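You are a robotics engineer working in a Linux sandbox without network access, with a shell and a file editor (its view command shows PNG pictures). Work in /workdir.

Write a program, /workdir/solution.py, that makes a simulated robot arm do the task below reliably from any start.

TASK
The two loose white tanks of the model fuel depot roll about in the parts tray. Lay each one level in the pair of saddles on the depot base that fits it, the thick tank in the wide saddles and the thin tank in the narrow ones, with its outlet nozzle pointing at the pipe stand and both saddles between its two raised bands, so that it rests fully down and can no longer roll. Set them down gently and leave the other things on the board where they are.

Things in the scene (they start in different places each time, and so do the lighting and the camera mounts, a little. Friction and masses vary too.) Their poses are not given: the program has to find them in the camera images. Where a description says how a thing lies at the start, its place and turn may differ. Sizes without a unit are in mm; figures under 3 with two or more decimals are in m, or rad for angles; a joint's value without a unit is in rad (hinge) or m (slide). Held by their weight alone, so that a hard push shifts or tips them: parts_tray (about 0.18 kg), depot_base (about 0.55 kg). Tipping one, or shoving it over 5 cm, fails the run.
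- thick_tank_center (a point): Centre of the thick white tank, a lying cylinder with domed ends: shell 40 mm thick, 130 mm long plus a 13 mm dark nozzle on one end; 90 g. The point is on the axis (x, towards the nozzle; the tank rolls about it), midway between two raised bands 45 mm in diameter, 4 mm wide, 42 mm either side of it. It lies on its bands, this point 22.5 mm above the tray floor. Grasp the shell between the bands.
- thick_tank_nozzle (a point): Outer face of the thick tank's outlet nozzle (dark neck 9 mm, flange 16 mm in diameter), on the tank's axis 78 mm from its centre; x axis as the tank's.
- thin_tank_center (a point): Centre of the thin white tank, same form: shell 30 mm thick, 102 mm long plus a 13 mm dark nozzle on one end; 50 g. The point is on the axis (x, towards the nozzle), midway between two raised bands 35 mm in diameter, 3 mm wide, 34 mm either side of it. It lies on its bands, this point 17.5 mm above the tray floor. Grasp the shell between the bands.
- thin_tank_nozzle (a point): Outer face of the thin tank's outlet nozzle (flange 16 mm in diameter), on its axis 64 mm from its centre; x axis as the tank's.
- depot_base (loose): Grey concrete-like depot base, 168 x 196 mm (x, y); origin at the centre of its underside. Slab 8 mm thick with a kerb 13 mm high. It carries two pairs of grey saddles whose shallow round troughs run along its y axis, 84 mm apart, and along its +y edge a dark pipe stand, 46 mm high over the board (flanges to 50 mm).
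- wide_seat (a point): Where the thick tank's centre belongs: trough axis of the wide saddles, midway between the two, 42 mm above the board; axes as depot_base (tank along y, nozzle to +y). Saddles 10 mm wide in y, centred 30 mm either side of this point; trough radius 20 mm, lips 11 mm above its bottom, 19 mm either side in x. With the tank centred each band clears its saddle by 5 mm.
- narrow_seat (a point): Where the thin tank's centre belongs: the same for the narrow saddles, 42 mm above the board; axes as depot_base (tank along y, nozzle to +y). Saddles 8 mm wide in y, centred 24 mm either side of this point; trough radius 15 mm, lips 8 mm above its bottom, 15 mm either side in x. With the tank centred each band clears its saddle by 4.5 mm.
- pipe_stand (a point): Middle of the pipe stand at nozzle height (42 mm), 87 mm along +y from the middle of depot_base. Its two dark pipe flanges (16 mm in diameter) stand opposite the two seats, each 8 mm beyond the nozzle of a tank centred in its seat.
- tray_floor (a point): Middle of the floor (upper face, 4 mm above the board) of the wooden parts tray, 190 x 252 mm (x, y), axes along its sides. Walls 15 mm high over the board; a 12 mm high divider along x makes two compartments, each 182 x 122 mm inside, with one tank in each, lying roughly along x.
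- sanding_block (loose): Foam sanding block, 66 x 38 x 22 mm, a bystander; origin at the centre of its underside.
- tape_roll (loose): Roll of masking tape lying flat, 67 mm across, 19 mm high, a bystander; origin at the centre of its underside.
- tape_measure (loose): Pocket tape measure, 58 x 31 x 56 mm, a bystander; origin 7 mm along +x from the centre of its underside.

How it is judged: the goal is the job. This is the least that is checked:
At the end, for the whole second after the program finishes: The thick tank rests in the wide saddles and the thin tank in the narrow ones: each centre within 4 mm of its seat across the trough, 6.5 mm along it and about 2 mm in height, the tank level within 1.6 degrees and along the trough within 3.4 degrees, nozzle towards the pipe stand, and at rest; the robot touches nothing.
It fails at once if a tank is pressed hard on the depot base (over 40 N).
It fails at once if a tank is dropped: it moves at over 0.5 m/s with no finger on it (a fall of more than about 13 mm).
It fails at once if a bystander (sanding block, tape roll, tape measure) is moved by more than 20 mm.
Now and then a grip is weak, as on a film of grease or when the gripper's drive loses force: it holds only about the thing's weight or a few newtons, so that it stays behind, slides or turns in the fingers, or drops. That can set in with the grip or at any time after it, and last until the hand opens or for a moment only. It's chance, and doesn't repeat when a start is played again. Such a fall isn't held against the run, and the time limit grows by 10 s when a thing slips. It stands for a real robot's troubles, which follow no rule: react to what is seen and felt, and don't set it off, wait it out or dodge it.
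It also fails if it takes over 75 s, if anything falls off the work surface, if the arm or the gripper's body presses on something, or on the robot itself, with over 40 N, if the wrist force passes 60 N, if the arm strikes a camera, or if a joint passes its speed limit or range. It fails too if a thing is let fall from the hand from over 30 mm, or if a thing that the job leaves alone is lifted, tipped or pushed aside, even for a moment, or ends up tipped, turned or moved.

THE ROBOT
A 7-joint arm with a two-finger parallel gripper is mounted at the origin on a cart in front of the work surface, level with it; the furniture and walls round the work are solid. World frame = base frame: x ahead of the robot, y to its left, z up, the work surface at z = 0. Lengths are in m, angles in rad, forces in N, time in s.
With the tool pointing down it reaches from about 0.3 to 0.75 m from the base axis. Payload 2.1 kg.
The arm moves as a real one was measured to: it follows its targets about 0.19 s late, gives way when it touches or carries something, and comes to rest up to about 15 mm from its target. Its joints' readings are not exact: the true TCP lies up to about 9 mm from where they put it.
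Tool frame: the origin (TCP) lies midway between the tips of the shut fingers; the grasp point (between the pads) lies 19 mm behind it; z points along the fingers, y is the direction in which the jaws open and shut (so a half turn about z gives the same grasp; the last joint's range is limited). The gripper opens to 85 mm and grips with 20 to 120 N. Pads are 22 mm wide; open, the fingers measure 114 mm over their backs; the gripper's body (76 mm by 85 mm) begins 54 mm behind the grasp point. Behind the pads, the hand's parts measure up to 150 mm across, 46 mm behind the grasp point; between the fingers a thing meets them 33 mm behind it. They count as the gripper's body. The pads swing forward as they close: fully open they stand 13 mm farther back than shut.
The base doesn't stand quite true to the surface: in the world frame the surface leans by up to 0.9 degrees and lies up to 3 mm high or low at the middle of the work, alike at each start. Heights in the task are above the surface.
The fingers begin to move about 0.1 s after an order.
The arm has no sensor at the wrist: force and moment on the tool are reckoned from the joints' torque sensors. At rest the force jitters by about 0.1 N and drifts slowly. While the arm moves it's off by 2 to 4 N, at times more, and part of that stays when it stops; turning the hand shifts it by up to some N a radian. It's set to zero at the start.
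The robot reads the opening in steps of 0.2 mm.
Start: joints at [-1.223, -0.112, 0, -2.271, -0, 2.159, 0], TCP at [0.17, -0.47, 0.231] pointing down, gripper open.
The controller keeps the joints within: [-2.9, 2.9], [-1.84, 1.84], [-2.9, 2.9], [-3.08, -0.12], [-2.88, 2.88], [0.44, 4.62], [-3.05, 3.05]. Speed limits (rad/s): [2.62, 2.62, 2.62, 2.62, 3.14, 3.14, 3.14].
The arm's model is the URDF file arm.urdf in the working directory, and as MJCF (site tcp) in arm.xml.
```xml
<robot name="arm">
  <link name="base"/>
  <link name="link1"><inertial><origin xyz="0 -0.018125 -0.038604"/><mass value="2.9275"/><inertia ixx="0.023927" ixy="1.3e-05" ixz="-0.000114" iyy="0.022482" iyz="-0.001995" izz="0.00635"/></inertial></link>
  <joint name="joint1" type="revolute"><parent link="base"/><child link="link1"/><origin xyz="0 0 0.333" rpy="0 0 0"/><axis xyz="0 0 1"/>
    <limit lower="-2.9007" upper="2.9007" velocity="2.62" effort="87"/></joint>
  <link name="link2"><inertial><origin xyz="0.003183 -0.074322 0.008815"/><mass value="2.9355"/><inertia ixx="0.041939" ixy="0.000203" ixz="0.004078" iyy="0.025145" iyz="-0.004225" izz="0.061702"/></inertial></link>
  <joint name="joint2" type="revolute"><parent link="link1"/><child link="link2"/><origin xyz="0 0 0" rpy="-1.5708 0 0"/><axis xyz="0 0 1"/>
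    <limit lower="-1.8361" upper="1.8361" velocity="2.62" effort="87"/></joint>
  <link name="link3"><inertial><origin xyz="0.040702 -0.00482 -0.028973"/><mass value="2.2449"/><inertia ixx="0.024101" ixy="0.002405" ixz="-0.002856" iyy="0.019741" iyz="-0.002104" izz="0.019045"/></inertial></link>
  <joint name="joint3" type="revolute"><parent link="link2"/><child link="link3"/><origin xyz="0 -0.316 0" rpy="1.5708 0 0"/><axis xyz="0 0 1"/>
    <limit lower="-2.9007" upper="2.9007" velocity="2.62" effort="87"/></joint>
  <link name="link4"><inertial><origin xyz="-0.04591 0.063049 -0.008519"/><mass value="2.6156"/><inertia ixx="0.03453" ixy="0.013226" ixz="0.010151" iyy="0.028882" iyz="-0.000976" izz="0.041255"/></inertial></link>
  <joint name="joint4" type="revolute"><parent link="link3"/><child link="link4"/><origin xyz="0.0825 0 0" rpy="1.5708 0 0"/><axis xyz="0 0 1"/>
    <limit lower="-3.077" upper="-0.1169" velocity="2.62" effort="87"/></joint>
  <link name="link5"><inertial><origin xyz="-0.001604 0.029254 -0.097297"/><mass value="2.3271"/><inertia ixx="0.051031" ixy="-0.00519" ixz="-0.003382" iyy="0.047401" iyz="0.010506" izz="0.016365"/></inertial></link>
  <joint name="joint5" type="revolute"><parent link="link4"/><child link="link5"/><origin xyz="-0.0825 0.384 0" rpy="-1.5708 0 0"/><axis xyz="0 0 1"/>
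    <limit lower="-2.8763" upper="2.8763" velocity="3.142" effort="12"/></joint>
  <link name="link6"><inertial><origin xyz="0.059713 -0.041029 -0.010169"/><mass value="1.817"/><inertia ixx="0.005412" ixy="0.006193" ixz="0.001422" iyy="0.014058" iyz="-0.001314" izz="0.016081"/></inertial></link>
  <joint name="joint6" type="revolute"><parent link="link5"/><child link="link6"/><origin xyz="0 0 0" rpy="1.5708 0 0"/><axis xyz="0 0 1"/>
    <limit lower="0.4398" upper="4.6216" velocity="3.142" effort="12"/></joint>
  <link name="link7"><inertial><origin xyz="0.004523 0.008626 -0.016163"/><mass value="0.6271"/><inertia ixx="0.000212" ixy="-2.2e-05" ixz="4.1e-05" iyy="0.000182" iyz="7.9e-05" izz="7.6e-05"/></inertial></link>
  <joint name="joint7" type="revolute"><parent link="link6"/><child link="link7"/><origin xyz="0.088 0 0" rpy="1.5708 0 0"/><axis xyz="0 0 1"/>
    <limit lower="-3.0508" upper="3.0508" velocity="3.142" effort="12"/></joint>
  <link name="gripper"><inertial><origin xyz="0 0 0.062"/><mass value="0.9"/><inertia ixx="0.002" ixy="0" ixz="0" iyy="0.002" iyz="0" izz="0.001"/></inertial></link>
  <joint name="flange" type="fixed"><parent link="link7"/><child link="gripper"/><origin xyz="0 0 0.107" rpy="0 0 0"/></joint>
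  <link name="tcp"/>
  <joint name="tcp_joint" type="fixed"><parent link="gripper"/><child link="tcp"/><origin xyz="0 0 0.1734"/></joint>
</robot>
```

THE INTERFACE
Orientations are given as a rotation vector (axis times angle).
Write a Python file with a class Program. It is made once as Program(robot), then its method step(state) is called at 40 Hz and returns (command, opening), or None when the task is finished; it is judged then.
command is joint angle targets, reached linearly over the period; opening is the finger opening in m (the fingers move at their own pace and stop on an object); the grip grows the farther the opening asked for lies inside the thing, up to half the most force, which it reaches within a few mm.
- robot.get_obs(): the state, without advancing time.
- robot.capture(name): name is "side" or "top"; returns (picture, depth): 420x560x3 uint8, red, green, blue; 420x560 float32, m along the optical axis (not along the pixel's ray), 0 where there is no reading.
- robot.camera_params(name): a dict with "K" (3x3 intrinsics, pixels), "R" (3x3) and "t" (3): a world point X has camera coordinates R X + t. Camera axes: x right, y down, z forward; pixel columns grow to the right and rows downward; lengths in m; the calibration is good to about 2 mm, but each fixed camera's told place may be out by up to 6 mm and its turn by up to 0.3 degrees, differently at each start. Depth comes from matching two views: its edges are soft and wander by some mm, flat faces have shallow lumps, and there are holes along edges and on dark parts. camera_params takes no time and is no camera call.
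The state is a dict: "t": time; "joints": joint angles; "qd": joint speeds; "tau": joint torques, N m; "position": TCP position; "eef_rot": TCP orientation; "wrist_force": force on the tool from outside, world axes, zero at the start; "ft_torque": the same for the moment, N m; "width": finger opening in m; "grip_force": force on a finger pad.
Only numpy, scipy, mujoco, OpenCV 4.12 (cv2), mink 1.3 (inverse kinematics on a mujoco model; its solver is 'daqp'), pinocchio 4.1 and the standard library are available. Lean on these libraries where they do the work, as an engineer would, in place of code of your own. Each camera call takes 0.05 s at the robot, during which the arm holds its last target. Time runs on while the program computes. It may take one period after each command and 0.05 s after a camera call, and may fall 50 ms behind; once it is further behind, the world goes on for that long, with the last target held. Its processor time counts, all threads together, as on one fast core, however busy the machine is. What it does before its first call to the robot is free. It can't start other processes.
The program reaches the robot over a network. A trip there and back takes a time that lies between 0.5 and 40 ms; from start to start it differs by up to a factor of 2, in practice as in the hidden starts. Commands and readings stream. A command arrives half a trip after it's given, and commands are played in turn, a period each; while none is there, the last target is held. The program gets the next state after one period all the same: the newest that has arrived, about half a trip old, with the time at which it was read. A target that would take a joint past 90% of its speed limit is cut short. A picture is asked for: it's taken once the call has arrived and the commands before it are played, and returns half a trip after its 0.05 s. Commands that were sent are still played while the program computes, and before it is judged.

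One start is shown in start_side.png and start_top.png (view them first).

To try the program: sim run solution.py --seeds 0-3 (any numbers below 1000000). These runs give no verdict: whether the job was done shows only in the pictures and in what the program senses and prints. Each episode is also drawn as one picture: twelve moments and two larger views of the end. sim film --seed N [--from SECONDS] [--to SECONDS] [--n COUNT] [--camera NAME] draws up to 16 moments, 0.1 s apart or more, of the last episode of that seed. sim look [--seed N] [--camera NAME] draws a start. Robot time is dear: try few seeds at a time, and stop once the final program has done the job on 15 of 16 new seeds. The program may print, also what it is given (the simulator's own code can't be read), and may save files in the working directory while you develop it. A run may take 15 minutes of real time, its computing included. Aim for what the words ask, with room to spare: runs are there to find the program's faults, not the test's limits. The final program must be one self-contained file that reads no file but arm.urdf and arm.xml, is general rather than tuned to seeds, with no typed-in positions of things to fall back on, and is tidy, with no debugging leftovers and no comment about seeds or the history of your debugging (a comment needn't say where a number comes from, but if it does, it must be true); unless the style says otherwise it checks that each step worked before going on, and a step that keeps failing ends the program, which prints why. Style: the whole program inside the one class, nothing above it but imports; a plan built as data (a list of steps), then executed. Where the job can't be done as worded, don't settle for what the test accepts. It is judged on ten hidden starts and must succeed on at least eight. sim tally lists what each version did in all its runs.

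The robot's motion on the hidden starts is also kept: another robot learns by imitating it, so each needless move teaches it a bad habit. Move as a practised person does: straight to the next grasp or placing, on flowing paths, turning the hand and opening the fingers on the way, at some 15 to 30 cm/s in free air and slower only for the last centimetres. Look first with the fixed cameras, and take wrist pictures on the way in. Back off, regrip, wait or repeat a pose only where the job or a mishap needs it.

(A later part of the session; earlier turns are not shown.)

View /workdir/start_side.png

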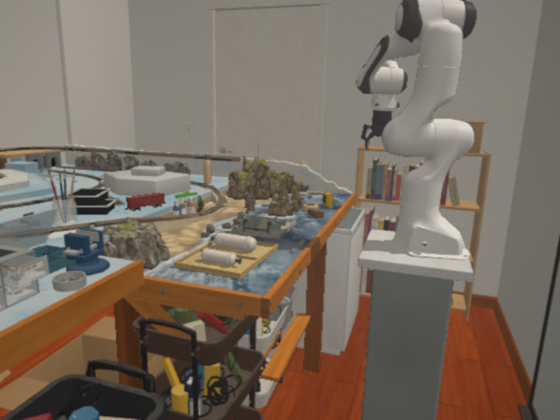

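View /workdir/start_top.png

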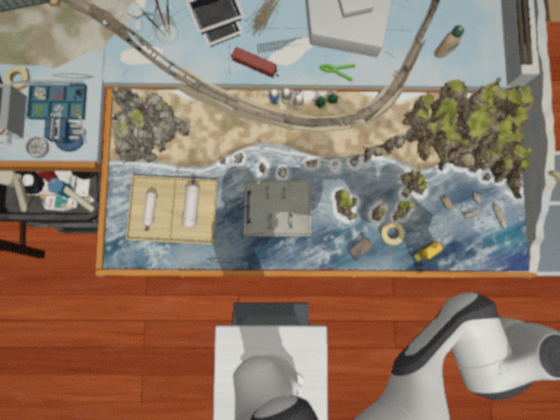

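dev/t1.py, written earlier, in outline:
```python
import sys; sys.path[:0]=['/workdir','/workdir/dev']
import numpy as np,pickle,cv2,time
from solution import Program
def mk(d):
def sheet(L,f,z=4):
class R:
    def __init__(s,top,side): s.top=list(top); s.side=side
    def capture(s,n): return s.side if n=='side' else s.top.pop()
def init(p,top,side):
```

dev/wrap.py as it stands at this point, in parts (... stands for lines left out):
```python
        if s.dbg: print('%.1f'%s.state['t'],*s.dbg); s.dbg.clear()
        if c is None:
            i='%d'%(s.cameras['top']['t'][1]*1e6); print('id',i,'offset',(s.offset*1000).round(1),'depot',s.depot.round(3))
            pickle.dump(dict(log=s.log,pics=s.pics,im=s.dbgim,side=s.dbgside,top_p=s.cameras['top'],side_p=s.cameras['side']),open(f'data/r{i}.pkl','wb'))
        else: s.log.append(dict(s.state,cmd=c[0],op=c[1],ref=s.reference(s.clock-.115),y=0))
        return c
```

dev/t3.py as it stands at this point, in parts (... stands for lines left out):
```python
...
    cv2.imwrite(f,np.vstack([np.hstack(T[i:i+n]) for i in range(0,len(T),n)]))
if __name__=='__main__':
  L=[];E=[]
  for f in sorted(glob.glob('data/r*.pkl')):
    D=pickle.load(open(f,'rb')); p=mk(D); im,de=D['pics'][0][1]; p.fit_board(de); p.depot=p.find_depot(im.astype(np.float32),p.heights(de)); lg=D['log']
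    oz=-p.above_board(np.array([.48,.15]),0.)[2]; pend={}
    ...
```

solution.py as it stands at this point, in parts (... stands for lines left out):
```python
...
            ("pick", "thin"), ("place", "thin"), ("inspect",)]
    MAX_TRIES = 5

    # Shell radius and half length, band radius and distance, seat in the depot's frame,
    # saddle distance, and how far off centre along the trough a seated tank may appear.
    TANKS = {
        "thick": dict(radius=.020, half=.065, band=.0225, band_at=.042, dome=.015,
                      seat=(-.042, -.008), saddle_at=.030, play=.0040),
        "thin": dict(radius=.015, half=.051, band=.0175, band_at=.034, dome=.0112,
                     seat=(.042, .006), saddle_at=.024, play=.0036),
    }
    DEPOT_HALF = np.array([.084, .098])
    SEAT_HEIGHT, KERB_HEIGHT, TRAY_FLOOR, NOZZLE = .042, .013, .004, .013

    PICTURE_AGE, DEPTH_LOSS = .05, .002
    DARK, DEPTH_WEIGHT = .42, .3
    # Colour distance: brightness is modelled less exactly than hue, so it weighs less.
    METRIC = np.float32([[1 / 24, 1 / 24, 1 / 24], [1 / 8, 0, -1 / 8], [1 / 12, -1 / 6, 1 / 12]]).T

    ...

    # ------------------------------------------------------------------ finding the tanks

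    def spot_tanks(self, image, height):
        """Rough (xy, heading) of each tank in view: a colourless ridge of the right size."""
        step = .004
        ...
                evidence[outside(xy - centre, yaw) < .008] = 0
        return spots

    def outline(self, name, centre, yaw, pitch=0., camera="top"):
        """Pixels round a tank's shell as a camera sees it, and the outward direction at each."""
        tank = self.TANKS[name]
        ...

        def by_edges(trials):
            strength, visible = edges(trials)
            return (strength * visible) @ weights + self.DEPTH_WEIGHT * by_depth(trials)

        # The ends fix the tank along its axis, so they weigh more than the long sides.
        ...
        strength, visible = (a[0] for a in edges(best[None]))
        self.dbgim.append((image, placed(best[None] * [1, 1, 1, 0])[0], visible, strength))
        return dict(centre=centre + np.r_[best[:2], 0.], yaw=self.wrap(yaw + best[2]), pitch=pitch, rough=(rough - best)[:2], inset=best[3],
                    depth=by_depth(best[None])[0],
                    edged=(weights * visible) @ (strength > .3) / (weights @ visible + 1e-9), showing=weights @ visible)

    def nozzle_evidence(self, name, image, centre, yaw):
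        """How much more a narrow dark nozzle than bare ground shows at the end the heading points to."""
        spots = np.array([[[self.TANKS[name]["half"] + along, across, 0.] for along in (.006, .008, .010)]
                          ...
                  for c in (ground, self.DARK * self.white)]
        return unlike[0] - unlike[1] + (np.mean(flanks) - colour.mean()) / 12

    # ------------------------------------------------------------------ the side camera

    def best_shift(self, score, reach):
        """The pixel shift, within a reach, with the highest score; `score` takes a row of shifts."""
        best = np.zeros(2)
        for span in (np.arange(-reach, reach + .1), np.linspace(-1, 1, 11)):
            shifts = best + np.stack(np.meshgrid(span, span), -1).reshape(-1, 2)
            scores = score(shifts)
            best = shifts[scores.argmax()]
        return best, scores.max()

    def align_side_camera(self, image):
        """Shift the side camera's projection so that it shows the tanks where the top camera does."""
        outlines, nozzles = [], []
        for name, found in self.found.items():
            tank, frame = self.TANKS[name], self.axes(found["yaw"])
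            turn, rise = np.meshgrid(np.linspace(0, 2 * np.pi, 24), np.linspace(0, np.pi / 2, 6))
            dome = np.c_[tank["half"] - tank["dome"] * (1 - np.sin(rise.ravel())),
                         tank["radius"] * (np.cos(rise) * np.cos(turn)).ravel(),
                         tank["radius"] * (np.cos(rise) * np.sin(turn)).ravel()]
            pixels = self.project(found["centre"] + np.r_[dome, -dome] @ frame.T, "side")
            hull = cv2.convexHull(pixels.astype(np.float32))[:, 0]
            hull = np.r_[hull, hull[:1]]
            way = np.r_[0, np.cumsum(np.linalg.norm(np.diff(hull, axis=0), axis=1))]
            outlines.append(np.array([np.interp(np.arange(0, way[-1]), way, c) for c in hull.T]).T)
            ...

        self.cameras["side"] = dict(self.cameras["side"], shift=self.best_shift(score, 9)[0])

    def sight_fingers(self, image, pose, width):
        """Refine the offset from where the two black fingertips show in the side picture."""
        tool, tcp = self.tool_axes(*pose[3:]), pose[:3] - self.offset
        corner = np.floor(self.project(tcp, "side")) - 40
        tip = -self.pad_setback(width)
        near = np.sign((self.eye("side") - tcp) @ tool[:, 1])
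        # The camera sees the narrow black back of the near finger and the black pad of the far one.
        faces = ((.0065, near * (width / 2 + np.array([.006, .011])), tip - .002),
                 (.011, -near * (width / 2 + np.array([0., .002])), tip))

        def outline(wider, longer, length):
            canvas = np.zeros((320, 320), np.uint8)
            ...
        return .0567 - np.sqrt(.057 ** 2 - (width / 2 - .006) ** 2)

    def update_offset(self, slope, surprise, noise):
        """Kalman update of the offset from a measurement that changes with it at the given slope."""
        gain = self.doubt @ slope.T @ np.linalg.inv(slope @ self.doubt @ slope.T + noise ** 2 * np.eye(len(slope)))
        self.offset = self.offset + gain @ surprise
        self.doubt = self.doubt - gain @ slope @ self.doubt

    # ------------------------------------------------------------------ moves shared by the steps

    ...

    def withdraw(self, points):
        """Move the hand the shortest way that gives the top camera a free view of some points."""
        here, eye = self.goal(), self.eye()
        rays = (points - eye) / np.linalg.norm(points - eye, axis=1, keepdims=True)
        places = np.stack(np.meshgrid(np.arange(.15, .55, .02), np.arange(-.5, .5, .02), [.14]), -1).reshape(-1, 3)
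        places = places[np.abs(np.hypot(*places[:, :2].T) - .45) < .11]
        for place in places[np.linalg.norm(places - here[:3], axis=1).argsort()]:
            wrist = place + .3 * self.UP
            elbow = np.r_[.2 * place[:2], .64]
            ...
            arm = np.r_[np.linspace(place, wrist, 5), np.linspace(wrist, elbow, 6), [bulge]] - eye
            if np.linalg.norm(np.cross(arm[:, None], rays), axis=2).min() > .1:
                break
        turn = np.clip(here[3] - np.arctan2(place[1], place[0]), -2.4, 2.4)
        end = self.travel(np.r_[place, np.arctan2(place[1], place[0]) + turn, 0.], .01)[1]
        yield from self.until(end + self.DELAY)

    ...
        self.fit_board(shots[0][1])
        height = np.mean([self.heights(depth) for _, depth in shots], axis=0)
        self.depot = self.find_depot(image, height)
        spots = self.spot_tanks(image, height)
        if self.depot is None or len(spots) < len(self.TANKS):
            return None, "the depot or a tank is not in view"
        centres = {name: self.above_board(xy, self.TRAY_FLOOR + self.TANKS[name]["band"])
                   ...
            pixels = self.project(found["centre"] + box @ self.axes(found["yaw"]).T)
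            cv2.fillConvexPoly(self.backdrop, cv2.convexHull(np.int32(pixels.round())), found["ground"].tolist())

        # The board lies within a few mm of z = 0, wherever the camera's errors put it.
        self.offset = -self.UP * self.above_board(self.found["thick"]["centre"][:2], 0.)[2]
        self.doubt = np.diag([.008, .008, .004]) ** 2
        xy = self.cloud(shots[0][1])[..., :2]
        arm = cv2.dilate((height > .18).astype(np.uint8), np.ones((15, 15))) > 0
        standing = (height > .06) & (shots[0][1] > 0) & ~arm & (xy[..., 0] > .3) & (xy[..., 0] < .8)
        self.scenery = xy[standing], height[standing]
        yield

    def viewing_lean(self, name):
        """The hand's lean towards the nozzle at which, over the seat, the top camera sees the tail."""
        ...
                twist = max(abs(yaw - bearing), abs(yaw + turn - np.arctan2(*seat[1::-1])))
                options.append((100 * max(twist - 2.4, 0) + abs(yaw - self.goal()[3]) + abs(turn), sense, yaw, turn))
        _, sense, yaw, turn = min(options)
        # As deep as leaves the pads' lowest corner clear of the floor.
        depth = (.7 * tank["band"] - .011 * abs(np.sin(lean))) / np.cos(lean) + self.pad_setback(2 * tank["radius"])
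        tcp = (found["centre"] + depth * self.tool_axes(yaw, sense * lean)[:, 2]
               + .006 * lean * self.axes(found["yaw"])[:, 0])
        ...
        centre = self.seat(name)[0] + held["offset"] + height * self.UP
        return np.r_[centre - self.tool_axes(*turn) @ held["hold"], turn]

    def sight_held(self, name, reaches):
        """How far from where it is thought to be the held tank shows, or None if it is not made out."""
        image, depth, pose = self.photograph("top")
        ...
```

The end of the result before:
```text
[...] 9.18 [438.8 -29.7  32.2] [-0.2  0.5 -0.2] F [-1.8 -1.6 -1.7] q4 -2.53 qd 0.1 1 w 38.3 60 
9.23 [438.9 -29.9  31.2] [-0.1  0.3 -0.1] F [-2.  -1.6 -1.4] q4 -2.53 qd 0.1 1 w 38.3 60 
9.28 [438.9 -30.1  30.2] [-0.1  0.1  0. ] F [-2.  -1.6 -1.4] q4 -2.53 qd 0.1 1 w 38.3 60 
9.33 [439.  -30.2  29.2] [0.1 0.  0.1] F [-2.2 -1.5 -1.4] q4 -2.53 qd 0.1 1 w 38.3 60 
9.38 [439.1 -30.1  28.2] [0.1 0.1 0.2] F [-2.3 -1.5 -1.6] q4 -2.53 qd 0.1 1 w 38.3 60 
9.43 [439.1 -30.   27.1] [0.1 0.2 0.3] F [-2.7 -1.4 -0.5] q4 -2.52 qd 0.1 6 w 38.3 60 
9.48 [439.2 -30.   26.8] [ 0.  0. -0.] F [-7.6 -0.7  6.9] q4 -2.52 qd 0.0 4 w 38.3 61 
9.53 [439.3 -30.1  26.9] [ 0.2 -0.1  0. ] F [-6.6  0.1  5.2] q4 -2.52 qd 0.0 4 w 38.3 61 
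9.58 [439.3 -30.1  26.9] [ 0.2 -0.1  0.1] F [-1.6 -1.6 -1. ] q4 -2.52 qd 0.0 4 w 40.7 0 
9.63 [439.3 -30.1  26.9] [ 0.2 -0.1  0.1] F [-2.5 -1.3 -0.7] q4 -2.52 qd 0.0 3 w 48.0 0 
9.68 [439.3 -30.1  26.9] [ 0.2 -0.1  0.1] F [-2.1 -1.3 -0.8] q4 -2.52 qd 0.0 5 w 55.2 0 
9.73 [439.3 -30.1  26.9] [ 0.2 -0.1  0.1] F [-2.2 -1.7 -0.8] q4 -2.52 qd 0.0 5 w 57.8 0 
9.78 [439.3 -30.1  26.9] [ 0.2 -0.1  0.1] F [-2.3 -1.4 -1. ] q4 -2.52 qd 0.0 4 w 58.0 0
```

```bash
cd /workdir; python - <<'E'
s=open('solution.py').read()
def sub(a,b,new):
    global s
    i=s.index(a); j=s.index(b,i) if b else len(s); s=s[:i]+new+s[j:]

sub("    def spot_tanks(","    def outline(",'''    def find_tank(self, name, image, height, ignore):
        """Fit the tank to each colourless ridge of about its size outside the ignored pixels,
        and return the best fit, or None."""
        tank, step = self.TANKS[name], .004
        xy, pixels = self.plan_view(step, .03)
        colour, level = self.sample(image, pixels) + 1, self.sample(cv2.blur(height, (3, 3)), pixels)
        ridge = cv2.morphologyEx(np.clip(level, 0., .1), cv2.MORPH_TOPHAT, np.ones((17, 17), np.uint8))
        pale = np.clip((colour.min(2) / colour.max(2) - .68) / .1, 0, 1) * np.clip(colour.mean(2) / 30 - 2, 0, 1)
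        evidence = np.clip(ridge / .012 - .6, 0, 1) * pale * (level < .1) * (1 - self.sample(np.float32(ignore), pixels))
        grid = np.stack(np.meshgrid(*[np.arange(-21, 22) * step] * 2, indexing="ij"), -1)
        yaws, matches = np.radians(np.arange(0, 180, 6)), []
        for yaw in yaws:
            along, across = np.moveaxis(np.abs(grid @ self.axes(yaw)[:2, :2]), -1, 0)
            gap = np.hypot(np.maximum(along - tank["half"] + tank["radius"], 0), across) - tank["radius"]
            core, ring = gap < 0, (gap > .005) & (gap < .016)
            matches.append(cv2.filter2D(evidence, -1, core / core.sum() - .9 * ring / ring.sum()))
        match, heading = np.max(matches, axis=0), yaws[np.argmax(matches, axis=0)]
        fits = []
        while match.max() > .4 and len(fits) < 3:
            peak = np.unravel_index(match.argmax(), match.shape)
            fits.append(self.measure_tank(name, image, height, xy[peak], heading[peak]))
            match[np.linalg.norm(xy - xy[peak], axis=2) < .035] = 0
        self.dbg.append((name, [(round(f["edged"], 2), round(f["depth"], 2), round(f["strength"], 2)) for f in fits]))
        best = max(fits, key=lambda fit: fit["edged"] + fit["depth"] + fit["strength"] / 2, default=None)
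        return best if best is not None and best["edged"] + best["depth"] > 1.1 and best["showing"] > .8 else None

    def measure_tank(self, name, image, height, xy, yaw):
        """The pose of a tank that lies about xy. Depth is coarse, so the tank is taken to lie level on
        the tray, the slab or its saddles unless the depth says clearly otherwise."""
        tank = self.TANKS[name]
        fit = dict(centre=self.above_board(xy, .03), yaw=yaw, pitch=0.)
        along = np.linspace(-.65, .65, 15) * tank["half"]
        for _ in range(2):
            xy, axis = fit["centre"][:2], self.axes(fit["yaw"], -fit["pitch"])[:, 0]
            crest = self.project(fit["centre"] + tank["radius"] * self.UP + along[None, :, None] * axis)
            slope, top = np.polyfit(along, self.sample(height, crest)[0], 1)
            level = top - tank["radius"] + .002
            x, y = (xy - self.depot[:2]) @ self.axes(self.depot[2])[:2, :2]
            if abs(x - tank["seat"][0]) < .006 and abs(y - tank["seat"][1]) < .03:
                rest = self.SEAT_HEIGHT
            else:
                rest = tank["band"] + (self.SLAB if np.all(np.abs([x, y]) < self.DEPOT_HALF) else self.TRAY_FLOOR)
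            pitch = np.arcsin(np.clip(slope, -.8, .8)) if abs(slope) > .17 and level > rest + .004 else 0.
            centre = self.above_board(xy, level if pitch or level > rest + .008 else rest)
            fit = self.fit_tank(name, image, height, centre, fit["yaw"], pitch)
        self.dbg.append(("measured", (fit["centre"] * 1000).round(1), round(fit["yaw"], 2), round(slope, 2), round((level - rest) * 1000)))
        return fit

    def cover(self, name, margin):
        """The top camera's pixels over a tank where it was last found."""
        found, mask = self.found[name], np.zeros(self.rise.shape, np.uint8)
        points, normals = self.outline(name, found["centre"], found["yaw"], found["pitch"])
        return cv2.fillPoly(mask, [np.int32(np.round(points + margin * normals))], 1) > 0

''')
s=s.replace('''depth=by_depth(best[None])[0],''','''depth=by_depth(best[None])[0], strength=(strength * visible) @ weights,''')
sub("    def nozzle_evidence(","    # ------------------------------------------------------------------ the side",'''    def point_nozzle(self, name, image, fit, expected=None):
        """The fit, headed for the end at which a narrow dark nozzle shows; an expected heading breaks ties."""
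        spots = np.array([[[self.TANKS[name]["half"] + along, across, 0.] for along in (.006, .008, .010)]
                          for across in (0., -.013, .013)])
        options = []
        for yaw, pitch in ((fit["yaw"], fit["pitch"]), (self.wrap(fit["yaw"] + np.pi), -fit["pitch"])):
            pixels = self.project(fit["centre"] + spots @ self.axes(yaw, -pitch).T)
            colour, *flanks = self.sample(image, pixels).mean(1)
            evidence = np.log(np.mean(np.max(flanks, axis=1)) / colour.max()) - np.ptp(colour) / colour.max()
            options.append((evidence + (0 if expected is None else .1 * np.cos(yaw - expected)), yaw, pitch))
        self.dbg.append(("nozzle", np.round([o[0] for o in options], 2)))
        _, yaw, pitch = max(options)
        return dict(fit, yaw=yaw, pitch=pitch)

''')
sub("    def best_shift(","    def sight_fingers(",'''    def best_shift(self, score, reach):
        """The pixel shift, within a reach, with the highest score, and that score."""
        wide, fine = np.arange(-reach, reach + .1), np.linspace(-1, 1, 11)
        return self.search(score, self.search(score, np.zeros(2), wide, wide)[0], fine, fine)

    def align_side_camera(self, image):
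        """Shift the side camera's projection so that it shows the tanks where the top camera does."""
        outlines = [self.outline(name, fit["centre"], fit["yaw"], camera="side") for name, fit in self.found.items()]
        points, normals = map(np.concatenate, zip(*outlines))
        nozzles = [self.project(fit["centre"] + self.axes(fit["yaw"])[:, 0] * (self.TANKS[name]["half"] + .01), "side")
                   for name, fit in self.found.items()]
        colour, grey = image @ self.HUE_FIRST, cv2.GaussianBlur(image.mean(2), (0, 0), 1.)

        def score(shifts):
            at = points + shifts[:, None]
            edge = np.linalg.norm(self.sample(colour, at + .7 * normals) - self.sample(colour, at - .7 * normals), axis=2)
            return np.sqrt(edge).mean(1) - self.sample(grey, nozzles + shifts[:, None]).mean(1) / 150

        self.cameras["side"] = dict(self.cameras["side"], shift=self.best_shift(score, 9)[0])

''')
s=s.replace("METRIC","HUE_FIRST").replace("# Colour distance: brightness is modelled less exactly than hue, so it weighs less.","# Colour coordinates in which a change of hue counts for more than one of brightness.")
s=s.replace('''        near = np.sign((self.eye("side") - tcp) @ tool[:, 1])
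''','''        view = self.eye("side") - tcp
        facing = view @ tool[:, 1] / np.linalg.norm(view)
        if abs(facing) < .5:
            return
        near = np.sign(facing)
''')
s=s.replace('''        gain = self.doubt @ slope.T @ np.linalg.inv(slope @ self.doubt @ slope.T + noise ** 2 * np.eye(len(slope)))
        self.offset = self.offset + gain @ surprise
        self.doubt = self.doubt - gain @ slope @ self.doubt
''','''        weight = np.linalg.inv(slope @ self.doubt @ slope.T + noise ** 2 * np.eye(len(slope)))
        if surprise @ weight @ surprise < 16:
            gain = self.doubt @ slope.T @ weight
            self.offset = self.offset + gain @ surprise
            self.doubt = self.doubt - gain @ slope @ self.doubt
        else:
            self.dbg.append("GATED")
''').replace("at the given slope.\"\"\"","at the given slope.\n        One that is beyond belief is passed over.\"\"\"")
sub("        spots = self.spot_tanks(image, height)\n        if self.depot","        # The board lies",'''        if self.depot is None:
            return None, "the depot is not in view"
        self.found, taken = {}, np.zeros(height.shape, bool)
        for name, tank in self.TANKS.items():
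            fit = self.find_tank(name, image, height, taken)
            if fit is None:
                return None, f"the {name} tank is not in view"
            centre = self.above_board(fit["centre"][:2], self.TRAY_FLOOR + tank["band"])
            self.found[name] = self.point_nozzle(name, image, self.fit_tank(name, image, height, centre, fit["yaw"]))
            taken |= self.cover(name, 3)
        self.align_side_camera(side)
        self.empty = np.where(taken, self.TRAY_FLOOR, height)

''')
s=s.replace("self.scenery = xy[standing], height[standing]\n        yield\n","self.scenery = xy[standing], height[standing]\n        yield\n")
s=s.replace('(.7 * tank["band"] - .011','(min(.7 * tank["band"], .014) - .011').replace("clear of the floor.","clear of the floor, and the palm of the tank.")
sub("    def sight_held(",None,'''    def sight_held(self, name, reach):
        """How far from where it is thought to be the held tank shows (None if it is not made out),
        and how much higher than it should its tail end stands."""
        tank = self.TANKS[name]
        image, depth, pose = self.photograph("top")
        height = self.heights(depth)
        centre, yaw, pitch = self.held_tank(pose)
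        fit = self.fit_tank(name, image, height, centre, yaw, pitch, held=True, reach=reach)
        made_out = fit["edged"] > .6 and fit["depth"] > .3 and fit["showing"] > .6
        along, across = np.meshgrid(np.linspace(-.9, -.4, 12) * tank["half"], np.linspace(-.015, .015, 9))
        crest = np.dstack([along, across, np.full(along.shape, tank["radius"])]) @ self.axes(yaw, -pitch).T + centre
        crest[..., :2] += made_out * (fit["centre"] - centre)[:2] * .5
        pixels, level = self.project(crest), crest[..., 2] - self.above_board(centre[:2], 0.)[2]
        clear = self.sample(cv2.dilate(height, np.ones((5, 5))), pixels) < level + .07
        raised = np.percentile((self.sample(height, pixels) - level)[clear], 90) if clear.sum() > 15 else 0.
        self.dbg.append(("held", ((fit["centre"] - centre) * 1000).round(1), "seat", ((fit["centre"] - self.seat(name)[0]) @ self.axes(yaw) * 1000).round(1), round(fit["edged"], 2), round(fit["depth"], 2), round(fit["showing"], 2), "raised", round(raised * 1000)))
        return fit["centre"] - centre if made_out else None, raised

    def aim(self, error):
        """Move the held tank by what it was seen to be off. Returns when that is done."""
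        self.held["offset"] = self.held["offset"] - error
        return self.stroke(-error, ramp=.18 + 8 * np.linalg.norm(error))

    def lower(self, name, first):
        """Bring the held tank over its seat, correct by sight, and sink until it touches. Returns
        None if it slipped out, else by what angle (tail up) it seems to have turned in the fingers."""
        tank, held = self.TANKS[name], self.held
        # Where the grip leans too little to show the tail, the tank arrives nozzle down and levels out.
        dip = self.viewing_lean(name) - held["sense"] * held["tilt"]
        dip = np.clip(dip, 0, self.MAX_DIP) * (dip > .08)
        sag = tank["half"] * np.sin(dip)
        hover = self.over_seat(name, .04 + sag / 2, dip)
        end = self.travel(hover, .014 + sag / 2)[1] if first else self.stroke(hover - self.goal())
        low = self.stroke(self.over_seat(name, .01) - hover, end, speed=.05, ramp=.45)
        if not (yield from self.carry(name, end + .1)):
            return None
        error, raised = self.sight_held(name, .028)
        if abs(raised) > .014:
            self.halt()
            return np.arcsin(np.clip(raised / (.75 * tank["half"]), -.4, .8))
        aimed = self.clock
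        if error is not None:
            if first:
                # An error in the offset shows directly, and again through where the tank was gripped.
                slope = np.outer(self.axes(self.seat(name)[1])[:, 0], self.axes(self.found[name]["yaw"])[:, 0])
                self.update_offset((slope - np.eye(3))[:2], error[:2], .003)
            aimed = self.aim(error)
        if not (yield from self.carry(name, end + .55)):
            return None
        if not dip:
            again, _ = self.sight_held(name, .008 if error is not None else .028)
            if again is not None:
                aimed = max(aimed, self.aim(again if error is None else again / 2))

        bottom = self.stroke(-.02 * self.UP, max(low - .35, aimed - .3), speed=.016, ramp=.25)
        forces, short = [], 0.
        while self.clock < bottom:
            if not (yield from self.carry(name, self.clock + self.PERIOD / 2)):
                return None
            forces.append(self.state["wrist_force"][2])
            short = self.state["position"][2] - self.over_seat(name, 0.)[2]
            if forces[-1] - np.median(forces[-16:]) > (2.5 if short < .007 else 5.):
                break
        self.dbg.append(("touch", round(short * 1000, 1), round(forces[-1] - np.median(forces[-16:]), 1), "noise", round(np.ptp(forces[:-3] or [0]), 1)))
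        self.halt()
        return 0. if short < .011 else np.copysign(min(np.arctan(short / tank["saddle_at"]), .3), raised)

    def place(self, name):
        for attempt in range(self.MAX_TRIES):
            turned = yield from self.lower(name, attempt == 0)
            if turned is None:
                return name, "the tank slipped out of the fingers"
            if not turned:
                break
            print(f"{self.state['t']:.1f} s, place {name}: the tank has turned in the fingers")
            self.held["tilt"] -= self.held["sense"] * turned
        else:
            return None, "the tank in the hand does not come level"
        self.opening = 2 * self.TANKS[name]["radius"] + .018
        self.found[name] = dict(zip(("centre", "yaw"), self.seat(name)), pitch=0.)
        yield from self.until(self.clock + .2)
        return None

    def refit_depot(self, image, height):
        depot = self.fit_depot(image, height, self.depot)
        self.dbg.append(("depot moved", None if depot is None else ((depot - self.depot) * 1000).round(1)))
        self.depot = self.depot if depot is None else depot

    def inspect(self):
        ends = [self.seat(name)[0] + self.axes(self.seat(name)[1])[:, 0] * along
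                for name in self.TANKS for along in (-.08, 0., .08)]
        yield from self.withdraw(np.array(ends))
        image, height = self.look_down()
        self.refit_depot(image, height)
        for name, tank in self.TANKS.items():
            seat, yaw = self.seat(name)
            fit = self.point_nozzle(name, image, self.fit_tank(name, image, height, seat, yaw, reach=.016), yaw)
            along, across, _ = (fit["centre"] - seat) @ self.axes(yaw)
            self.dbg.append((name, "along %.1f across %.1f yaw %.1f edged %.2f depth %.2f" % (along * 1e3, across * 1e3, np.degrees(self.wrap(fit["yaw"] - yaw)), fit["edged"], fit["depth"])))
            if (fit["edged"] < .6 or fit["depth"] < .3 or abs(along) > tank["play"] or abs(across) > .005
                    or abs(self.wrap(fit["yaw"] - yaw)) > .055):
                return name, f"the {name} tank is not down in its saddles"
        return None

    def locate(self, name):
        """Find a tank again after a mishap, once it has come to rest."""
        last, other = self.found[name], next(other for other in self.TANKS if other != name)
        self.opening = max(self.opening, 2 * self.TANKS[name]["radius"] + .018)
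        yield from self.until(self.clock + .3 * (self.state["width"] < self.opening - .005))
        ring = np.array([self.axes(turn)[:, 0] * [.6, 1, 0] for turn in np.linspace(0, 2 * np.pi, 9)])
        for radius in (.07, .25):
            yield from self.withdraw(last["centre"] + np.r_[[np.zeros(3)], radius * ring])
            previous = None
            for _ in range(10):
                image, height = self.look_down()
                self.refit_depot(image, height)
                fit = self.find_tank(name, image, height, (height < self.empty + .008) | self.cover(other, 1))
                if fit is None:
                    break
                if previous is not None and np.linalg.norm((fit["centre"] - previous["centre"])[:2]) < .002:
                    self.found[name] = self.point_nozzle(name, image, fit, last["yaw"])
                    return None
                previous = fit
                yield
        return name, "the tank is not to be seen at rest"
''')
s=s.replace('''        here, eye = self.goal(), self.eye()
''','''        here, eye = self.goal(), self.eye()
''')
s=s.replace('''        places = places[np.abs(np.hypot(*places[:, :2].T) - .45) < .11]
''','''        places = places[np.abs(np.hypot(*places[:, :2].T) - .45) < .11]
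''')
s=s.replace('''        turn = np.clip(here[3] - np.arctan2(place[1], place[0]), -2.4, 2.4)
''','''        if np.linalg.norm(place - here[:3]) < .005:
            return
        turn = np.clip(here[3] - np.arctan2(place[1], place[0]), -2.4, 2.4)
''')
s=s.replace("SEAT_HEIGHT, KERB_HEIGHT, TRAY_FLOOR, NOZZLE = .042, .013, .004, .013","SEAT_HEIGHT, KERB_HEIGHT, SLAB, TRAY_FLOOR = .042, .013, .008, .004")
s=s.replace("    PICTURE_AGE, DEPTH_LOSS = .05, .002\n    DARK, DEPTH_WEIGHT = .42, .3\n","    PICTURE_AGE = .05\n").replace("self.DEPTH_WEIGHT",".3")
s=s.replace(", band_at=.042, dome=.015,\n                      ",", ").replace(", band_at=.034, dome=.0112,\n                     ",", ").replace("band radius and distance","band radius").replace("play=.0040","play=.0045").replace("play=.0036","play=.0040")
open('solution.py','w').write(s)
w=open('dev/wrap.py').read().replace("im=s.dbgim,side=s.dbgside,","").replace("<30","<24"); open('dev/wrap.py','w').write(w)
E
cat > dev/t4.py <<'E'
from t1 import *
import glob
for f in sorted(glob.glob('data/r*.pkl')):
    D=pickle.load(open(f,'rb')); p=mk(D); p.cameras['side'].pop('shift',None); print(f); 
    p.robot=R([x[1] for x in D['pics'][:2]],D['pics'][2][1]); t0=time.time(); list(p.survey()); print('  ',[d for d in p.dbg if d[0]!='measured'],p.cameras['side']['shift'],D['side_p'].get('shift'),round(time.time()-t0,2),[round(np.degrees(x['yaw'])) for x in p.found.values()]); 
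    fin=[x for x in D['pics'][3:] if x[0]=='top' and x[2]['grip_force']<1 and x[2]['t']>17][:1]
    for n,x,a,b in fin:
        im=x[0].astype(np.float32); H=p.heights(x[1])
        for name in p.TANKS: p.found[name]=dict(zip(("centre","yaw"),p.seat(name)),pitch=0.)
        for name,other in(('thick','thin'),('thin','thick')):
            p.dbg=[]; r=p.find_tank(name,im,H,(H<p.empty+.008)|p.cover(other,1))
            if r: r=p.point_nozzle(name,im,r)
            print('     ',r and ((r['centre']-p.seat(name)[0])*1000,round(np.degrees(r['yaw']-p.seat(name)[1])),r['pitch']),p.dbg[0][3:],p.dbg[-2:])
E
OMP_NUM_THREADS=1 python dev/t4.py | sed 's/np.float64//g; s/array//g'
```

```text
data/r438331.pkl
   [('thick', [((1.0), (0.87), (0.85)), ((0.64), (0.24), (0.45)), ((1.0), (0.86), (0.79))]), ('nozzle', ([-0.3,  0.4], dtype=float32)), ('thin', [((1.0), (0.77), (0.85)), ((0.38), (0.01), (0.22)), ((0.56), (0.39), (0.32))]), ('nozzle', ([ 0.4, -0.3], dtype=float32))] [ 1.2 -5. ] [ 0.8 -5. ] 0.72 [-5, 4]
      (([-0.4,  0.6,  0. ]), -1, 0.0) ((0.09), 4) [('thick', [((1.0), (0.84), (0.88)), ((0.73), (0.43), (0.59)), ((0.66), (0.41), (0.6))]), ('nozzle', ([ 0.4, -0.1], dtype=float32))]
      (([0.5, 1.9, 0. ]), 0, 0.0) ((-0.07), 2) [('thin', [((1.0), (0.76), (0.93)), ((0.95), (0.82), (0.75)), ((0.93), (0.71), (0.76))]), ('nozzle', ([ 0.4, -0.1], dtype=float32))]
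data/r448725.pkl
   [('thick', [((1.0), (0.85), (0.96)), ((0.47), (0.39), (0.47)), ((1.0), (0.87), (0.91))]), ('nozzle', ([ 0.6, -0.3], dtype=float32)), ('thin', [((1.0), (0.75), (1.04)), ((0.48), (0.2), (0.49)), ((0.85), (0.14), (0.73))]), ('nozzle', ([-0.3,  0.7], dtype=float32))] [ 0.2 -2.6] [-0.4 -2.6] 0.72 [3, -177]
      (([ 1.6,  1.3, -0.1]), 1, 0.0) ((0.03), 3) [('thick', [((1.0), (0.78), (0.92)), ((0.9), (0.69), (0.68)), ((1.0), (0.79), (0.92))]), ('nozzle', ([ 0.6, -0.1], dtype=float32))]
      (([2.4, 3.4, 0. ]), 0, 0.0) ((-0.03), 1) [('thin', [((1.0), (0.73), (0.96)), ((1.0), (0.69), (0.94)), ((1.0), (0.73), (0.96))]), ('nozzle', ([ 0.7, -0.1], dtype=float32))]
data/r449083.pkl
   [('thick', [((1.0), (0.85), (0.91)), ((0.56), (0.37), (0.36)), ((0.52), (0.32), (0.33))]), ('nozzle', ([-0.2,  0.3], dtype=float32)), ('thin', [((1.0), (0.8), (0.92)), ((0.4), (0.17), (0.25)), ((0.69), (0.18), (0.48))]), ('nozzle', ([ 0.4, -0.2], dtype=float32))] [ 0.4 -1.8] [-0.2 -1.8] 0.71 [-10, 169]
      (([ 0.9,  0.8, -0. ]), 0, 0.0) ((0.09), 5) [('thick', [((1.0), (0.8), (0.7)), ((0.67), (0.34), (0.52)), ((0.64), (0.31), (0.46))]), ('nozzle', ([ 0.4, -0.1], dtype=float32))]
      (([ 1.6,  2.2, -0.1]), 0, 0.0) ((0.06), -1) [('thin', [((1.0), (0.83), (0.74)), ((1.0), (0.83), (0.74)), ((0.61), (0.45), (0.45))]), ('nozzle', ([ 0.4, -0.1], dtype=float32))]
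data/r452071.pkl
   [('thick', [((1.0), (0.78), (0.92)), ((0.55), (0.33), (0.36)), ((0.46), (0.32), (0.31))]), ('nozzle', ([ 0.4, -0.3], dtype=float32)), ('thin', [((1.0), (0.78), (0.88)), ((0.77), (0.07), (0.61)), ((0.49), (0.33), (0.34))]), ('nozzle', ([ 0.5, -0.3], dtype=float32))] [-0.6 -0.8] [-1.  -0.8] 0.67 [1, 171]
      (([ 1.6,  1.3, -0. ]), 1, 0.0) ((-0.06), 2) [('thick', [((1.0), (0.8), (0.69)), ((0.67), (0.23), (0.54)), ((0.84), (0.65), (0.54))]), ('nozzle', ([ 0.5, -0.1], dtype=float32))]
      (([ 1. ,  1.8, -0.1]), -1, 0.0) ((0.07), 1) [('thin', [((1.0), (0.77), (0.82)), ((0.9), (0.79), (0.66)), ((1.0), (0.77), (0.82))]), ('nozzle', ([ 0.4, -0.1], dtype=float32))]
data/r454850.pkl
   [('thick', [((1.0), (0.78), (0.71)), ((0.5), (0.17), (0.35)), ((0.49), (0.33), (0.32))]), ('nozzle', ([ 0.4, -0.3], dtype=float32)), ('thin', [((1.0), (0.71), (0.8)), ((0.52), (0.41), (0.33)), ((0.49), (0.34), (0.34))]), ('nozzle', ([ 0.3, -0.3], dtype=float32))] [-0.6 -1.4] [-0.4 -1.8] 0.73 [-1, 175]
      (([-0. ,  1.7, -0.2]), 0, 0.0) ((-0.06), 1) [('thick', [((1.0), (0.84), (0.81)), ((1.0), (0.83), (0.82)), ((1.0), (0.84), (0.8))]), ('nozzle', ([ 0.4, -0.1], dtype=float32))]
      (([ 1.4,  2.5, -0.1]), -1, 0.0) ((0.0), 0) [('thin', [((1.0), (0.67), (0.93)), ((0.7), (0.63), (0.5)), ((1.0), (0.68), (0.93))]), ('nozzle', ([ 0.3, -0.1], dtype=float32))]
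data/r455840.pkl
   [('thick', [((1.0), (0.79), (0.88)), ((0.5), (0.28), (0.43)), ((0.95), (0.76), (0.75))]), ('nozzle', ([ 0.3, -0.3], dtype=float32)), ('thin', [((1.0), (0.71), (0.94)), ((0.66), (0.24), (0.51)), ((0.48), (0.33), (0.32))]), ('nozzle', ([-0.3,  0.4], dtype=float32))] [0.  1.6] [-0.2  1.8] 0.71 [2, -177]
      (([ 1.1, -1.5, -0.2]), -1, 0.0) ((-0.01), 4) [('thick', [((1.0), (0.83), (0.69)), ((0.67), (0.41), (0.43)), ((1.0), (0.85), (0.69))]), ('nozzle', ([ 0.5, -0.1], dtype=float32))]
      (([ 1.1, -1.9, -0. ]), -1, 0.0) ((0.02), 1) [('thin', [((1.0), (0.79), (1.01)), ((0.77), (0.36), (0.67)), ((0.6), (0.31), (0.45))]), ('nozzle', ([0.4, 0.2], dtype=float32))]
data/r461160.pkl
   [('thick', [((1.0), (0.83), (0.93)), ((0.49), (0.46), (0.36)), ((0.58), (0.41), (0.54))]), ('nozzle', ([-0.3,  0.5], dtype=float32)), ('thin', [((1.0), (0.77), (0.98)), ((0.65), (0.25), (0.63)), ((0.42), (0.47), (0.28))]), ('nozzle', ([ 0.5, -0.2], dtype=float32))] [ 0.2 -3.2] None 0.69 [-13, 167]
      (([-0.3,  7.3,  8.2]), 0, 0.0) ((-0.09), 8) [('thick', [((1.0), (0.83), (0.9)), ((1.0), (0.8), (0.91)), ((1.0), (0.82), (0.9))]), ('nozzle', ([ 0.7, -0.2], dtype=float32))]
      (([-0.3,  2.2,  0. ]), -1, 0.0) ((-0.06), 1) [('thin', [((1.0), (0.8), (0.94)), ((1.0), (0.8), (0.94)), ((0.45), (0.26), (0.35))]), ('nozzle', ([ 0.7, -0.1], dtype=float32))]
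data/r462806.pkl
   [('thick', [((0.97), (0.8), (0.79)), ((0.56), (0.23), (0.46)), ((0.47), (0.14), (0.33))]), ('nozzle', ([ 0.5, -0.2], dtype=float32)), ('thin', [((1.0), (0.77), (0.74)), ((0.66), (0.33), (0.4)), ((0.66), (0.17), (0.65))]), ('nozzle', ([-0.2,  0.6], dtype=float32))] [0.4 2.8] [0.  2.6] 0.6 [0, -177]
      (([0. , 1.2, 0. ]), 0, 0.0) ((0.07), 3) [('thick', [((1.0), (0.83), (0.93)), ((0.81), (0.44), (0.69)), ((0.68), (0.36), (0.57))]), ('nozzle', ([ 0.6, -0.1], dtype=float32))]
      (([-0.2,  2.7, -0.1]), -1, 0.0) ((0.07), 0) [('thin', [((1.0), (0.78), (0.99)), ((0.82), (0.46), (0.72)), ((1.0), (0.78), (1.0))]), ('nozzle', ([ 0.4, -0.2], dtype=float32))]
data/r471483.pkl
   [('thick', [((1.0), (0.82), (0.95)), ((0.73), (0.32), (0.52)), ((0.7), (0.05), (0.45))]), ('nozzle', ([ 0.3, -0.3], dtype=float32)), ('thin', [((1.0), (0.75), (0.98)), ((0.57), (0.24), (0.34)), ((0.49), (0.31), (0.3))]), ('nozzle', ([-0.3,  0.5], dtype=float32))] [2.  3.4] [1.8 3.6] 0.69 [4, -174]
      None ((-0.34), -2) [('measured', ([433.3,  10.3,  32.3]), (1.66), (-0.62), 4), ('thick', [((0.73), (0.45), (0.48)), ((1.0), (0.54), (0.55)), ((0.65), (0.25), (0.39))])]
      (([ 2. ,  1.4, -0. ]), -1, 0.0) ((-0.1), 2) [('thin', [((1.0), (0.91), (0.99)), ((0.85), (0.66), (0.77)), ((1.0), (0.89), (0.95))]), ('nozzle', ([ 0.4, -0. ], dtype=float32))]
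data/r471489.pkl
   [('thick', [((1.0), (0.89), (0.91)), ((0.69), (0.36), (0.52)), ((0.5), (0.29), (0.35))]), ('nozzle', ([ 0.2, -0.3], dtype=float32)), ('thin', [((1.0), (0.81), (0.93)), ((0.52), (0.26), (0.44)), ((0.43), (0.2), (0.25))]), ('nozzle', ([-0.3,  0. ], dtype=float32))] [-4.8 -2.2] [-6. -2.] 0.7 [1, 177]
      (([3.1, 3.8, 0. ]), 0, 0.0) ((0.03), 2) [('thick', [((1.0), (0.89), (0.91)), ((1.0), (0.89), (0.91)), ((0.82), (0.4), (0.67))]), ('nozzle', ([ 0.3, -0.1], dtype=float32))]
      (([ 2.9,  2.1, -0. ]), -1, 0.0) ((-0.06), 3) [('thin', [((1.0), (0.85), (0.96)), ((1.0), (0.84), (0.96)), ((1.0), (0.85), (0.87))]), ('nozzle', ([ 0.3, -0.2], dtype=float32))]
data/r475472.pkl
   [('thick', [((1.0), (0.89), (0.78)), ((0.4), (0.28), (0.28)), ((0.6), (0.31), (0.42))]), ('nozzle', ([-0.2,  0.4], dtype=float32)), ('thin', [((1.0), (0.73), (0.81)), ((0.39), (0.19), (0.29)), ((0.49), (0.32), (0.3))]), ('nozzle', ([ 0.5, -0.2], dtype=float32))] [-2.   1.4] None 0.7 [-8, 180]
      (([0.5, 4.9, 0. ]), 0, 0.0) ((0.01), 3) [('thick', [((1.0), (0.84), (0.95)), ((1.0), (0.78), (0.91)), ((0.92), (0.84), (0.76))]), ('nozzle', ([0.6, 0. ], dtype=float32))]
      (([-0.2, 12.8,  0.1]), 1, 0.0) ((-0.16), 2) [('thin', [((1.0), (0.81), (0.99)), ((0.68), (0.55), (0.56)), ((1.0), (0.81), (0.99))]), ('nozzle', ([0.6, 0. ], dtype=float32))]
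```

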